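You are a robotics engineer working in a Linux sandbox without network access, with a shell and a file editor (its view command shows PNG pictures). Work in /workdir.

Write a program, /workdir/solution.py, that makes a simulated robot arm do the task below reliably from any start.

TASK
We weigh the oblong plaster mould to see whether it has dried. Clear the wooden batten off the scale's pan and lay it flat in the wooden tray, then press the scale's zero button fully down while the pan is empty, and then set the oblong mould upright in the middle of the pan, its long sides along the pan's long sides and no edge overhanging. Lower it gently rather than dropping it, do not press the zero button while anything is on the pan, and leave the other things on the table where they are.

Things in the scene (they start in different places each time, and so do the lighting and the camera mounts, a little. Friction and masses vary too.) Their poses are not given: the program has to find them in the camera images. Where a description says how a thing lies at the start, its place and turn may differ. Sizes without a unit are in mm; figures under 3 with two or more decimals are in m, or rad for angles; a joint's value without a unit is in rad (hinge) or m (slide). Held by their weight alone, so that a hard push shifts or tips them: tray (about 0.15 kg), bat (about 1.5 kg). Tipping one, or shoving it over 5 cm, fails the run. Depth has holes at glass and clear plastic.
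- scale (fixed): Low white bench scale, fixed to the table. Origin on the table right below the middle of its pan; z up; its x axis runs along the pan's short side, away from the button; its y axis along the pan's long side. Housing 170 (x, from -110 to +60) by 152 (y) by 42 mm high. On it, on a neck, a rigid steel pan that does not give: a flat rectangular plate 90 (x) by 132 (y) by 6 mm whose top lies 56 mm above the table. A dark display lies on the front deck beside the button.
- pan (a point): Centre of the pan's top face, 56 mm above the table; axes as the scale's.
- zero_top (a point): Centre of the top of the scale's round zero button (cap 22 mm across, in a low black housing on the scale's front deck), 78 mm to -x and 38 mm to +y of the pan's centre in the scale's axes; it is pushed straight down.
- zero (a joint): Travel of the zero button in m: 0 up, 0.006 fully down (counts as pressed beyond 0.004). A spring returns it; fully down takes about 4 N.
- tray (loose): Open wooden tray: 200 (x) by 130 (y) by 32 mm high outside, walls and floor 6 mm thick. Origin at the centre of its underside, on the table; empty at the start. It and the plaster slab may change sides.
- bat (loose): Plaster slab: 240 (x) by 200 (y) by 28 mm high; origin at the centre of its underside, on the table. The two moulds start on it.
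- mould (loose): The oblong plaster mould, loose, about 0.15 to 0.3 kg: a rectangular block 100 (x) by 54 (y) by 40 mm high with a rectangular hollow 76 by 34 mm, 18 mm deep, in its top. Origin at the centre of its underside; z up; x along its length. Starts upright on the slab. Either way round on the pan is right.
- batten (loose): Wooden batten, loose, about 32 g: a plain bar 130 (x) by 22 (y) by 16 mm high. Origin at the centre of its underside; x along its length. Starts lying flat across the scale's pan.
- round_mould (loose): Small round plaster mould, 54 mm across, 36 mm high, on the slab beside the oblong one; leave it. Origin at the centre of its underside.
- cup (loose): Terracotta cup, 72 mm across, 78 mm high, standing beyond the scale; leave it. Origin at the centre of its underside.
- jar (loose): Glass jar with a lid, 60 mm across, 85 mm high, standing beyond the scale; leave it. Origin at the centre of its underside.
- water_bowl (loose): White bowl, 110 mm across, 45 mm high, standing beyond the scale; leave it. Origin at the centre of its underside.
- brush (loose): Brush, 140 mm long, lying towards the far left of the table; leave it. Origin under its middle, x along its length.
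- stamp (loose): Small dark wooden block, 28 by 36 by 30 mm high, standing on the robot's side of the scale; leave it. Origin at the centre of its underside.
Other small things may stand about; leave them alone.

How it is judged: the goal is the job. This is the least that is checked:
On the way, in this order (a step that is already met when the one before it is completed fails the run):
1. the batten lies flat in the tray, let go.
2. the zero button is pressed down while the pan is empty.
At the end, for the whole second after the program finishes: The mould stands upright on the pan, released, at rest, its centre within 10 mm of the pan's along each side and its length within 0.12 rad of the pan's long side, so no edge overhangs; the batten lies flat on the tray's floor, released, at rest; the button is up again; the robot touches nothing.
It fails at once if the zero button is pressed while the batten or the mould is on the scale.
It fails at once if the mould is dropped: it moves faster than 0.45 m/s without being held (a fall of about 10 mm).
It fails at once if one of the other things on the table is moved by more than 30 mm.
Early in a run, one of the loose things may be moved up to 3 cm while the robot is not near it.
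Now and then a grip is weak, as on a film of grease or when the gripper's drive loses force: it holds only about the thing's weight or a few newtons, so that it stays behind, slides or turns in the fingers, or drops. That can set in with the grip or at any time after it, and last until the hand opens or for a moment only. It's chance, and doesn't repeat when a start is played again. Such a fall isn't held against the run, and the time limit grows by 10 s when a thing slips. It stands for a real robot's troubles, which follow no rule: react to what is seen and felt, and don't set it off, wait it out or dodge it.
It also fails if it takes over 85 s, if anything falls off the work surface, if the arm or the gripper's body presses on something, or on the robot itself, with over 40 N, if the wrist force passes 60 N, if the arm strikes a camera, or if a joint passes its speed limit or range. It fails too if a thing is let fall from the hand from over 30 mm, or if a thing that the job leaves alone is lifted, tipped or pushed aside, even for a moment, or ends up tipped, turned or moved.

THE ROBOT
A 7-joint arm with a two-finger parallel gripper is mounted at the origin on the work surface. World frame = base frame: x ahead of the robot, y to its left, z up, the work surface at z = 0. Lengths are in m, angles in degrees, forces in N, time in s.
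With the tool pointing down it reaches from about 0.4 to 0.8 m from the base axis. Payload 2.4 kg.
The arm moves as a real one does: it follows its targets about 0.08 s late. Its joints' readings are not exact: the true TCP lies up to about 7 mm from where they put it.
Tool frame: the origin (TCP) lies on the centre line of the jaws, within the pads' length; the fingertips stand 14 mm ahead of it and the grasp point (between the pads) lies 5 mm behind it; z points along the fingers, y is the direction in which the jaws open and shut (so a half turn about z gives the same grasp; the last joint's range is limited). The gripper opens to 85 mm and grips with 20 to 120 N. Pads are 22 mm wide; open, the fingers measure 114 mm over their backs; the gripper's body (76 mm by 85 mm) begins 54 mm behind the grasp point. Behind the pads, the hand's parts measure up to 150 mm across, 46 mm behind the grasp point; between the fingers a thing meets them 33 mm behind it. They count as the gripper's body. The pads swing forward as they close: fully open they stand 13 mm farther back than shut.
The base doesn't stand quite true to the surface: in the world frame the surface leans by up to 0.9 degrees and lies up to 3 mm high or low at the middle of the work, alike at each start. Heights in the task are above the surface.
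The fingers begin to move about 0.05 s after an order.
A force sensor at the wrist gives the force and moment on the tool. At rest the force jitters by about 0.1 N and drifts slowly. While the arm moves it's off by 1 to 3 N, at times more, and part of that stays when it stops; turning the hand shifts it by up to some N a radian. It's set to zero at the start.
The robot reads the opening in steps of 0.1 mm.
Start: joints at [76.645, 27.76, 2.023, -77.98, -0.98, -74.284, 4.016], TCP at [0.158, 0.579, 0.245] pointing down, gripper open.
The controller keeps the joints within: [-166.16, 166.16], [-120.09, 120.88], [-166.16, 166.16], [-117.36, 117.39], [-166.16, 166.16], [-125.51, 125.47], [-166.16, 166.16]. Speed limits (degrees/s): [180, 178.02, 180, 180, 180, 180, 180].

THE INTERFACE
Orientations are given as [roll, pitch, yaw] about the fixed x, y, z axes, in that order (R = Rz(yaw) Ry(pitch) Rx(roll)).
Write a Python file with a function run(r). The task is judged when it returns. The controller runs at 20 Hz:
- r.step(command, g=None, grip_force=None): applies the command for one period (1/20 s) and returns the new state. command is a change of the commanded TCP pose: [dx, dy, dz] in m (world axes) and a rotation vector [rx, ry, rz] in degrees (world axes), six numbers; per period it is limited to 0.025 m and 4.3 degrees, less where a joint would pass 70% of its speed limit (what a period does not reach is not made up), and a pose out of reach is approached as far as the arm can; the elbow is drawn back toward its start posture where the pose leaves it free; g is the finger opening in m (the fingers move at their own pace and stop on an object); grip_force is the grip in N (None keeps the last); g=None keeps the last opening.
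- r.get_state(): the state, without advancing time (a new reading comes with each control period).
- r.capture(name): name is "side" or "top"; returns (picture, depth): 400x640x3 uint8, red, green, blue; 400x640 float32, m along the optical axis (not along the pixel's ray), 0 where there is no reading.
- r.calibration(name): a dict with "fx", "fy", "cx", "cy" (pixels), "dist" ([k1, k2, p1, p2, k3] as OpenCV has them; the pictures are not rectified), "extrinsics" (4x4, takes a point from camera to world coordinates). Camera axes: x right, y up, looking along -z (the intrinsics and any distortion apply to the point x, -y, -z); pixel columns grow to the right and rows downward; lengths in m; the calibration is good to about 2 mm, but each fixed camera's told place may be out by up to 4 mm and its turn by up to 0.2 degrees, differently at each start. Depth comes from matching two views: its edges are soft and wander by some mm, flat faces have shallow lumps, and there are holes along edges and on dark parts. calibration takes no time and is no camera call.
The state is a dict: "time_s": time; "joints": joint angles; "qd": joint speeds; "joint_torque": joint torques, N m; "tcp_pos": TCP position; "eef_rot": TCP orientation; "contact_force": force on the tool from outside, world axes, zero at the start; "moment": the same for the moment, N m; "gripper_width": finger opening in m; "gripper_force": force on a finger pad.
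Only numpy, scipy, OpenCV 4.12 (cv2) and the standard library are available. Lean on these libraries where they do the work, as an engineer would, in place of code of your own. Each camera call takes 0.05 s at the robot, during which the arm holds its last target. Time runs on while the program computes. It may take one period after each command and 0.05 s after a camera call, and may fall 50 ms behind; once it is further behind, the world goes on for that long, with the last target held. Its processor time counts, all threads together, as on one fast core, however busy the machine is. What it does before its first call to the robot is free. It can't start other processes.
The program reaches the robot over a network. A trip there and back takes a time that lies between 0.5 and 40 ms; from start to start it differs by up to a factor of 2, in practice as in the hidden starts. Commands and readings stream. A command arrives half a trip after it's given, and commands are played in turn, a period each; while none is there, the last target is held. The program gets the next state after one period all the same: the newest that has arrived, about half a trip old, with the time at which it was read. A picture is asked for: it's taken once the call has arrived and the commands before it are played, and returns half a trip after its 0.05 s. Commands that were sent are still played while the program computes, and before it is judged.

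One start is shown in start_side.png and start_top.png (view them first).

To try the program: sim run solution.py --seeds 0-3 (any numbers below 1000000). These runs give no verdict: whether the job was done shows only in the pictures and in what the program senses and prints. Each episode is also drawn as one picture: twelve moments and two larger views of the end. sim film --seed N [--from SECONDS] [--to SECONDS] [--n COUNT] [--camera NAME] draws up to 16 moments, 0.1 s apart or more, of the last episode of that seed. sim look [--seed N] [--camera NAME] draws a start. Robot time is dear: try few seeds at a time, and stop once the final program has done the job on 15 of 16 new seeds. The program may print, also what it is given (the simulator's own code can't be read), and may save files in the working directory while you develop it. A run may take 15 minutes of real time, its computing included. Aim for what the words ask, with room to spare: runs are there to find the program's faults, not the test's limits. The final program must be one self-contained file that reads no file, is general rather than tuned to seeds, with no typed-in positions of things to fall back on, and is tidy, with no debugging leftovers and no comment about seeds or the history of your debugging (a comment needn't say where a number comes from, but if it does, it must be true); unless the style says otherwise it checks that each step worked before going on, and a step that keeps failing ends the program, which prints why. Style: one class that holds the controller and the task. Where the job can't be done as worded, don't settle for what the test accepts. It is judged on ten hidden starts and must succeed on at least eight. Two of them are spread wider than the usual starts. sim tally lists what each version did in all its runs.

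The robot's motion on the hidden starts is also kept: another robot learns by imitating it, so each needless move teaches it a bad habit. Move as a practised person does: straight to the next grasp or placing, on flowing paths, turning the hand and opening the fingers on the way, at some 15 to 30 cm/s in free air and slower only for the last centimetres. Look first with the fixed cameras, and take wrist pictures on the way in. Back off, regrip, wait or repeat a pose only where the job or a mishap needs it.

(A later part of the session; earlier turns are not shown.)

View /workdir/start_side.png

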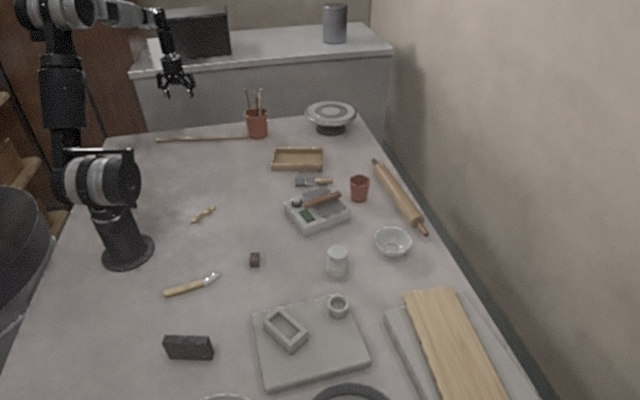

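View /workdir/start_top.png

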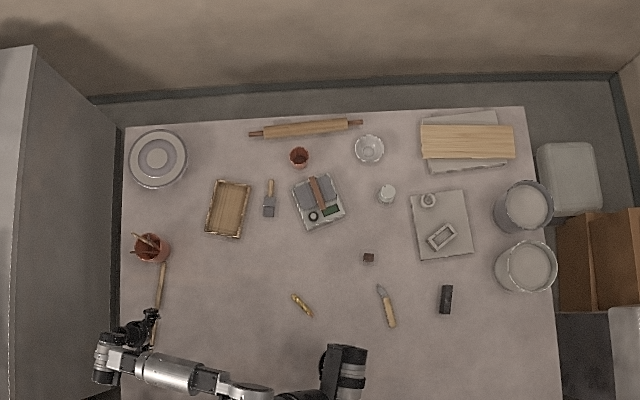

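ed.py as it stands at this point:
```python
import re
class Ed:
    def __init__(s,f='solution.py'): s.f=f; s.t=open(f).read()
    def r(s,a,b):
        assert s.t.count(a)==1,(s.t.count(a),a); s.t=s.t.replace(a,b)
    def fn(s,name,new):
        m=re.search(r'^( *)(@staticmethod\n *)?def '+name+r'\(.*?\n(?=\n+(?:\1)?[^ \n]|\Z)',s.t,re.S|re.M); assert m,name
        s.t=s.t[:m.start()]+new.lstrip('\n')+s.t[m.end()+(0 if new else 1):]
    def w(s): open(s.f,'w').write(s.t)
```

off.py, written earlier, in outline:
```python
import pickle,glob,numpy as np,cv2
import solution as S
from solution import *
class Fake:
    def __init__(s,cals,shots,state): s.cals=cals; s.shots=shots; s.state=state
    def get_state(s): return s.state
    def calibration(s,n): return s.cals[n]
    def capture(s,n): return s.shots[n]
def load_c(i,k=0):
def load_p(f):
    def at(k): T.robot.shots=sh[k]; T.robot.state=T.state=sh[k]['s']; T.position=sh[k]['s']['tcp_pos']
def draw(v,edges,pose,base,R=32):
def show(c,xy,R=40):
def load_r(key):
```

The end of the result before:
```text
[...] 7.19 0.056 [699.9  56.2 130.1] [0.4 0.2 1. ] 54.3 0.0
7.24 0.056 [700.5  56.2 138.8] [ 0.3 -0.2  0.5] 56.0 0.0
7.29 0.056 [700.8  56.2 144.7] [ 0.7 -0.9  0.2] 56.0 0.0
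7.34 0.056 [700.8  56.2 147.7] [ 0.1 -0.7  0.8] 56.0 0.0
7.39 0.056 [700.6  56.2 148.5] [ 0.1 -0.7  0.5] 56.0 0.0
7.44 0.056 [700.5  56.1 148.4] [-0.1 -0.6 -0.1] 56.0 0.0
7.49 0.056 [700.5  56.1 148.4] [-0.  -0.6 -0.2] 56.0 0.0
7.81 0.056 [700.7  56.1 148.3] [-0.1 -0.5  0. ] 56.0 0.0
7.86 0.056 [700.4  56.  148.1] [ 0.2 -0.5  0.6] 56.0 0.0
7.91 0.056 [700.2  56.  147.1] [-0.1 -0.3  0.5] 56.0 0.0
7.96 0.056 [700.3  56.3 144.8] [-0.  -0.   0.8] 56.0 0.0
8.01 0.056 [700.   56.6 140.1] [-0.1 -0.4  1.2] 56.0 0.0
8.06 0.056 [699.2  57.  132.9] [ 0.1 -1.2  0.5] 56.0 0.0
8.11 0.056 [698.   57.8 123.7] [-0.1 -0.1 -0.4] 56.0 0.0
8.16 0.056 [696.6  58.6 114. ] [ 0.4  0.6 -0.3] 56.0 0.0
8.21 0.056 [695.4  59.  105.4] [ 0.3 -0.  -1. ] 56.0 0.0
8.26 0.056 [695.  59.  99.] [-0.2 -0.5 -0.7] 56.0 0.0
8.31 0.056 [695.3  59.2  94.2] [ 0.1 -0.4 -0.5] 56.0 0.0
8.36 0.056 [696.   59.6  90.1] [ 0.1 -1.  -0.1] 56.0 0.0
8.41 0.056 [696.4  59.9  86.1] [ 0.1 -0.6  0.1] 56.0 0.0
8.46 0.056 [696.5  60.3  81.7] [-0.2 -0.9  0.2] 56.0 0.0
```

```bash
cd /workdir; python3 - <<'E'
from ed import Ed
e=Ed()
e.r('''            self.creep(start[2], 0.02, force=8.0)
            self.open(self.load.opening, rise=0.0)
            self.glide([start], speed=NEAR_SPEED)
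            failure = self.close()
''','''            self.hold(3)
            self.creep(start[2], 0.02)
            self.open(self.load.opening)
            if self.glide([start], speed=0.04, bump=TOUCH_FORCE + 2):
                return f"the fingers met something on the way back to the {self.load.thing.name}"
            failure = self.close()
''')
e.fn("creep",'''
    def creep(self, lowest, speed=TOUCH_SPEED, force=TOUCH_FORCE):
        """Go slowly straight down, no lower than a given z; on touching something, ease off and return True."""
        calm = min(np.median(self.forces, axis=0)[2], self.forces[-1][2] + 1.0)
        while self.position[2] > lowest and (self.load is None or self.holding()):
            self.step([*self.position[:2], max(self.position[2] - speed * PERIOD, lowest)])
            if self.forces[-1][2] - calm > force:
                self.step([*self.position[:2], self.state["tcp_pos"][2] - 0.001])
                return True
        return False
''')
e.fn("open",'''
    def open(self, opening):
        self.opening = opening
        for _ in range(15):
            self.step()
            if self.state["gripper_width"] > opening - 0.008 and self.state["gripper_force"] < 1:
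                break
''')
e.r(", rise=0.0012)",")"); e.r(", rise=0.001)",")")
e.w()
E
cat > inj.py <<'E'
def inject(R,T):
    rng=np.random.default_rng(int(R.cals["top"]["extrinsics"][2,3]*1e5))
    plan={'batten':rng.uniform(0.0,1.0),'mould':rng.uniform(0.0,1.0)}; st={'n':0}
    def hook(g):
        if st['n']>0: st['n']-=1; return st['w']
        if T.load and T.load.width and T.load.thing.name in plan and g==0:
            th=T.load.thing; goal=T.tray if th.name=='batten' else T.scale
            f=np.linalg.norm(T.position[:2]-th.pose[:2])/np.linalg.norm(goal[:2]-th.pose[:2])
            if f>plan[th.name]*.97:
                print('  inject drop',th.name,'%.2f'%f,'t=%.1f'%T.state['time_s']); del plan[th.name]; st.update(n=3,w=T.load.width+.004); return st['w']
        return g
    R.hook=hook
E
mkdir -p d/old; mv d/r* d/old; cat solution.py dev_tail.py > dev.py; cat dev.py inj.py > devi.py; sim run devi.py --seeds 13,14,16,17,19,20 | grep -vE "printed"
```

```text
seed 13: ran (30.47 s, 0.86 s of it while the program computed)
  peaks (forces smoothed over 0.04 s; joint_speed as a share of its limit): {'wrist_N': 15.51, 'joint_speed': 0.3}
      inject drop batten 0.57 t=5.8
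    7.0 s: the batten slipped out of the fingers
      inject drop mould 0.46 t=19.9
    21.1 s: the mould slipped out of the fingers
    END t=26.8 top-camera error mm [-0.957 -1.026] yaw 0.015 own [ 0.251 -0.317] -0.007 batten [-8.527 -2.699] 173636
seed 14: ran (32.56 s, 0.83 s of it while the program computed)
  peaks (forces smoothed over 0.04 s; joint_speed as a share of its limit): {'wrist_N': 15.39, 'joint_speed': 0.32}
      inject drop batten 0.45 t=6.0
    7.3 s: the batten slipped out of the fingers
      inject drop mould 0.88 t=21.0
    24.1 s: the mould slipped out of the fingers
    END t=29.0 top-camera error mm [-4.426 -0.244] yaw 0.000 own [-2.868 -0.872] -0.028 batten [-0.832  3.913] 172820
seed 16: ran (14.22 s, 1.02 s of it while the program computed)
  peaks (forces smoothed over 0.04 s; joint_speed as a share of its limit): {'wrist_N': 6.63, 'joint_speed': 0.32}
      inject drop batten 0.86 t=5.6
    7.1 s: the batten slipped out of the fingers
    9.4 s: the batten was not seen lying flat in the tray
    11.1 s: the batten was not seen lying flat in the tray
    12.8 s: the batten was not seen lying flat in the tray
    STOP the batten could not be laid in the tray: the batten was not seen lying flat in the tray
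    173206
seed 17: ran (26.86 s, 0.88 s of it while the program computed)
  peaks (forces smoothed over 0.04 s; joint_speed as a share of its limit): {'wrist_N': 17.82, 'joint_speed': 0.34}
      inject drop batten 0.93 t=6.4
    8.0 s: the batten slipped out of the fingers
      inject drop mould 0.19 t=14.9
    17.5 s: the mould slipped out of the fingers
    END t=23.4 top-camera error mm [-0.999  2.531] yaw -0.034 own [2.36  0.917] -0.010 batten [  2.32  -32.165] 172162
seed 19: stopped at 26.72 s: the force at the wrist passed 60 N (26.72 s, 0.76 s of it while the program computed)
  peaks (forces smoothed over 0.04 s; joint_speed as a share of its limit): {'wrist_N': 65.52, 'joint_speed': 0.52}
      inject drop batten 0.41 t=5.8
    7.0 s: the batten slipped out of the fingers
    9.4 s: the grip on the batten is weak; gripping again
      inject drop mould 0.60 t=21.9
    24.5 s: the mould slipped out of the fingers
seed 20: ran (24.22 s, 0.78 s of it while the program computed)
  peaks (forces smoothed over 0.04 s; joint_speed as a share of its limit): {'wrist_N': 18.05, 'joint_speed': 0.43}
      inject drop batten 0.38 t=5.6
    8.2 s: the batten slipped out of the fingers
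      inject drop mould 0.18 t=20.4
    STOP the mould cannot be seen lying where it could be picked up as it should be
    173600
seed 13 drawn, picture: /workdir/pics/film_42_13.png
seed 14 drawn, picture: /workdir/pics/film_42_14.png
seed 16 drawn, picture: /workdir/pics/film_42_16.png
seed 17 drawn, picture: /workdir/pics/film_42_17.png
seed 19 drawn, picture: /workdir/pics/film_42_19.png
seed 20 drawn, picture: /workdir/pics/film_42_20.png
6 run
```

```bash
cd /workdir; tail -n 22 d/r173206.txt; tail -n 12 d/r173600.txt; python3 -c "
import cv2,numpy as np
cv2.imwrite('pics/a.png',np.vstack([cv2.imread(f'pics/film_42_{s}.png')[675:] for s in (16,19,20)]))"; sim film --seed 19 --from 21.8 --to 26.7 --n 12
```

View /workdir/pics/a.png

```text
7.1 batten [0.552 0.28  0.209] mis 0.37
8.5 mould [ 0.484 -0.412  1.999] mis 0.09
8.5   edges top [ 0.481 -0.411  1.997] sight 1.00 b0.0280
8.5 tray [0.556 0.244 0.105] mis 0.71
8.5 batten [0.548 0.276 0.105] mis 0.44
8.5 outline0.13 [0.552 0.092 1.937] mis 1.59
9.4 tray [0.556 0.244 0.105] mis 0.70
9.4 batten [0.572 0.208 0.052] mis 0.57
10.2 mould [ 0.484 -0.412  1.997] mis 0.10
10.2   edges top [ 0.481 -0.411  1.996] sight 1.00 b0.0280
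10.2 tray [0.556 0.244 0.105] mis 0.77
10.2 batten [0.544 0.276 0.105] mis 0.43
10.2 outline0.13 [0.552 0.092 1.937] mis 1.58
11.1 tray [0.556 0.244 0.105] mis 0.72
11.1 batten [0.576 0.208 0.105] mis 0.51
11.8 mould [ 0.484 -0.412  1.996] mis 0.10
11.8   edges top [ 0.481 -0.411  1.997] sight 1.00 b0.0280
11.8 tray [0.556 0.244 0.105] mis 0.75
11.8 batten [0.548 0.276 0.105] mis 0.37
11.8 outline0.13 [0.54  0.068 3.037] mis 1.63
12.8 tray [0.556 0.244 0.105] mis 0.71
12.8 batten [0.576 0.208 0.052] mis 0.55
8.2 batten [ 0.496 -0.244  0.052] mis 0.59
8.2 batten [ 0.48  -0.136  0.   ] mis 1.57
10.4 tray [ 0.488 -0.332  3.037] mis 0.58
15.5 mould [0.596 0.216 1.764] mis 0.14
15.5   edges top [0.592 0.214 1.819] sight 1.00 b0.0280
15.5 tray [ 0.476 -0.384  3.089] mis 0.89
15.5 batten [ 0.492 -0.348  2.985] mis 0.54
15.5 outline0.13 [ 0.464 -0.116  0.   ] mis 1.81
21.6 mould [0.66  0.088 1.518] mis 1.13
21.6 mould [0.644 0.168 1.885] mis 2.12
22.8 mould [ 0.564  0.048 -0.157] mis 1.10
22.8 mould [0.54  0.16  1.414] mis 2.29
picture: /workdir/pics/part_0_19.png
```

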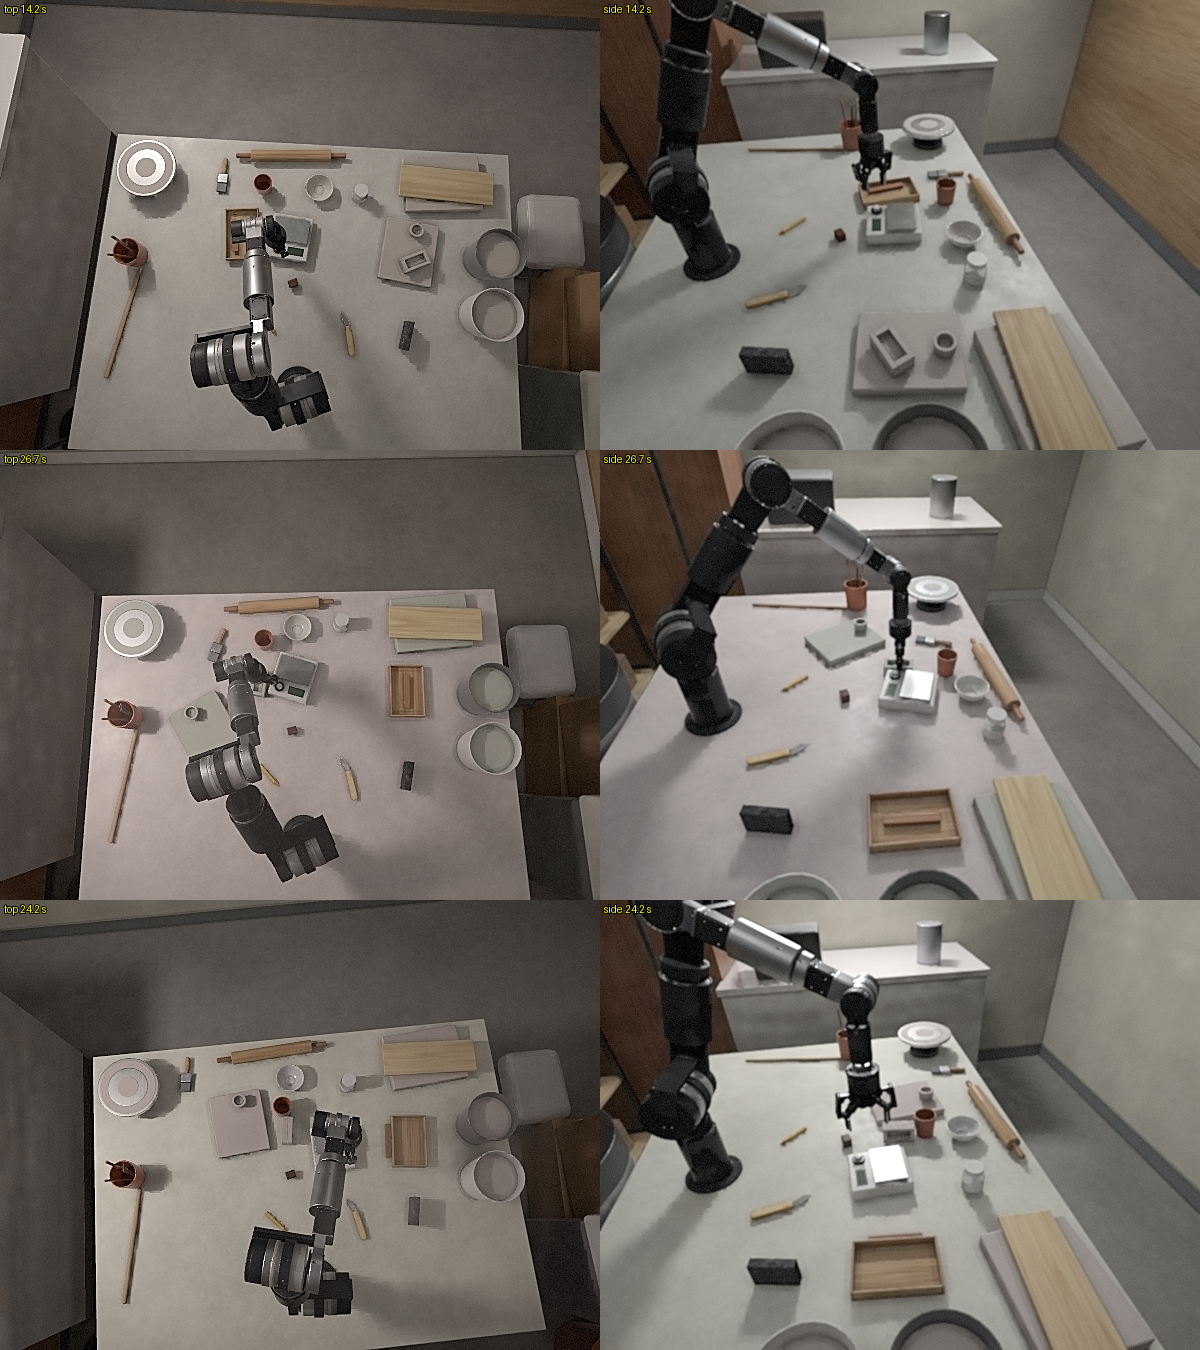

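View /workdir/pics/part_0_19.png

```bash
cd /workdir; cat d/r173600.txt | head -20; cat > t15.py <<'E'
from off import *
rows=[]
for key,ks in ((173206,(3,5,7,9)),(173600,(3,7,9,11))):
    T,at,d=load_r(key); print([(k,n,round(s['time_s'],1)) for k,(n,_,s) in enumerate(d['shots'])]); a=[];b=[]
    for k in ks:
        at(k,k+1); V,c=T.look(); a.append(show(c,T.tray,50)); b.append(np.hstack([cv2.resize(draw(v,[],T.tray,0,55),(240,240)) for v in V]))
    rows+=[np.hstack(a),np.hstack(b)]
cv2.imwrite('pics/a.png',np.vstack(rows))
E
python3 t15.py
```

View /workdir/pics/a.png

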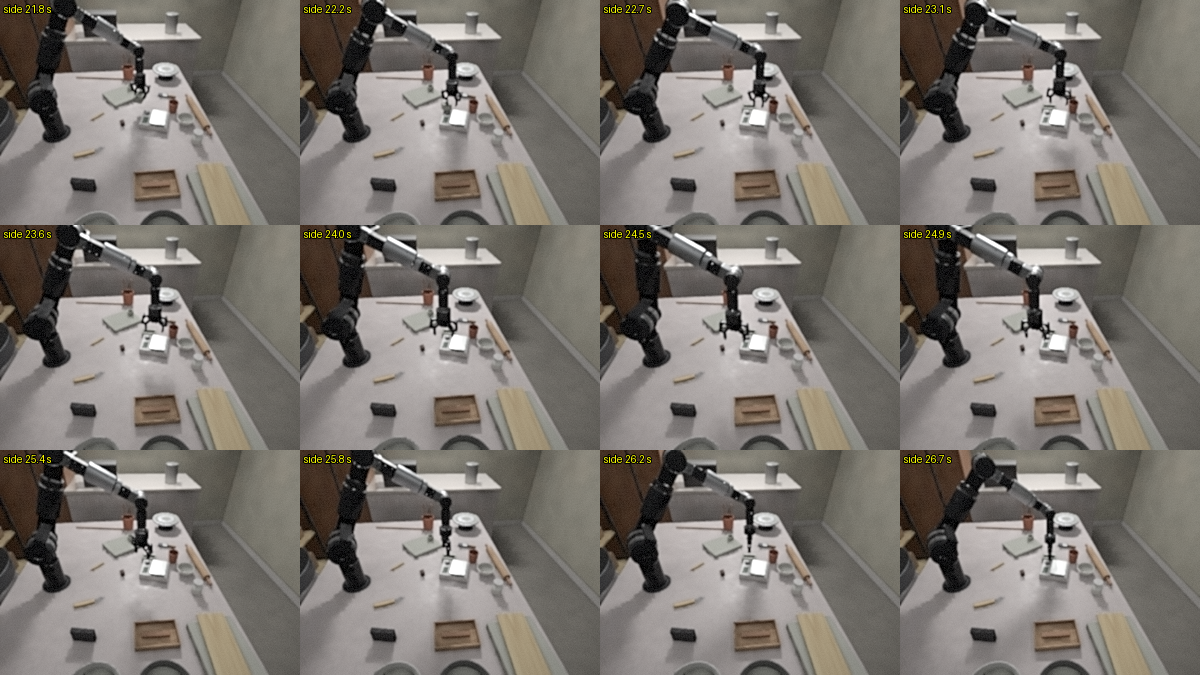

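```text
0.0 scale [ 0.504 -0.12   0.   ] mis 0.17
0.0   edges top [ 0.501 -0.117  0.029] sight 1.00 b0.0000
0.0   edges side [ 0.502 -0.12   0.026] sight 0.98 b0.0000
0.0 tray [ 0.488 -0.308  3.037] mis 0.42
0.0 outline0.13 [ 0.508 -0.12   0.262] mis 0.12
0.0 mould [0.596 0.216 1.78 ] mis 0.22
0.0   edges top [0.592 0.214 1.816] sight 1.00 b0.0280
3.0 outline0.13 [ 0.508 -0.12   0.262] mis 0.13
4.7 tray [ 0.488 -0.332  3.037] mis 0.42
6.9 tray [ 0.488 -0.332  3.037] mis 0.52
6.9 batten [ 0.504 -0.38   2.985] mis 1.04
6.9 batten [ 0.496 -0.244  0.105] mis 0.76
6.9 batten [ 0.456 -0.14   0.   ] mis 1.60
8.2 tray [ 0.488 -0.332  3.037] mis 0.47
8.2 batten [ 0.464 -0.376 -0.105] mis 1.49
8.2 batten [ 0.496 -0.244  0.052] mis 0.59
8.2 batten [ 0.48  -0.136  0.   ] mis 1.57
10.4 tray [ 0.488 -0.332  3.037] mis 0.58
15.5 mould [0.596 0.216 1.764] mis 0.14
15.5   edges top [0.592 0.214 1.819] sight 1.00 b0.0280
[(0, 'top', 0.1), (1, 'side', 0.2), (2, 'top', 2.7), (3, 'top', 4.3), (4, 'side', 4.4), (5, 'top', 7.1), (6, 'side', 7.1), (7, 'top', 8.4), (8, 'side', 8.5), (9, 'top', 9.3), (10, 'side', 9.4), (11, 'top', 10.1), (12, 'side', 10.2), (13, 'top', 11.1), (14, 'side', 11.1), (15, 'top', 11.8), (16, 'side', 11.8), (17, 'top', 12.7), (18, 'side', 12.8)]
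[(0, 'top', 0.1), (1, 'side', 0.2), (2, 'top', 3.0), (3, 'top', 4.7), (4, 'side', 4.7), (5, 'top', 6.8), (6, 'side', 6.9), (7, 'top', 8.2), (8, 'side', 8.2), (9, 'top', 10.3), (10, 'side', 10.4), (11, 'top', 15.4), (12, 'side', 15.5), (13, 'top', 21.5), (14, 'side', 21.6), (15, 'top', 22.8), (16, 'side', 22.8)]
```

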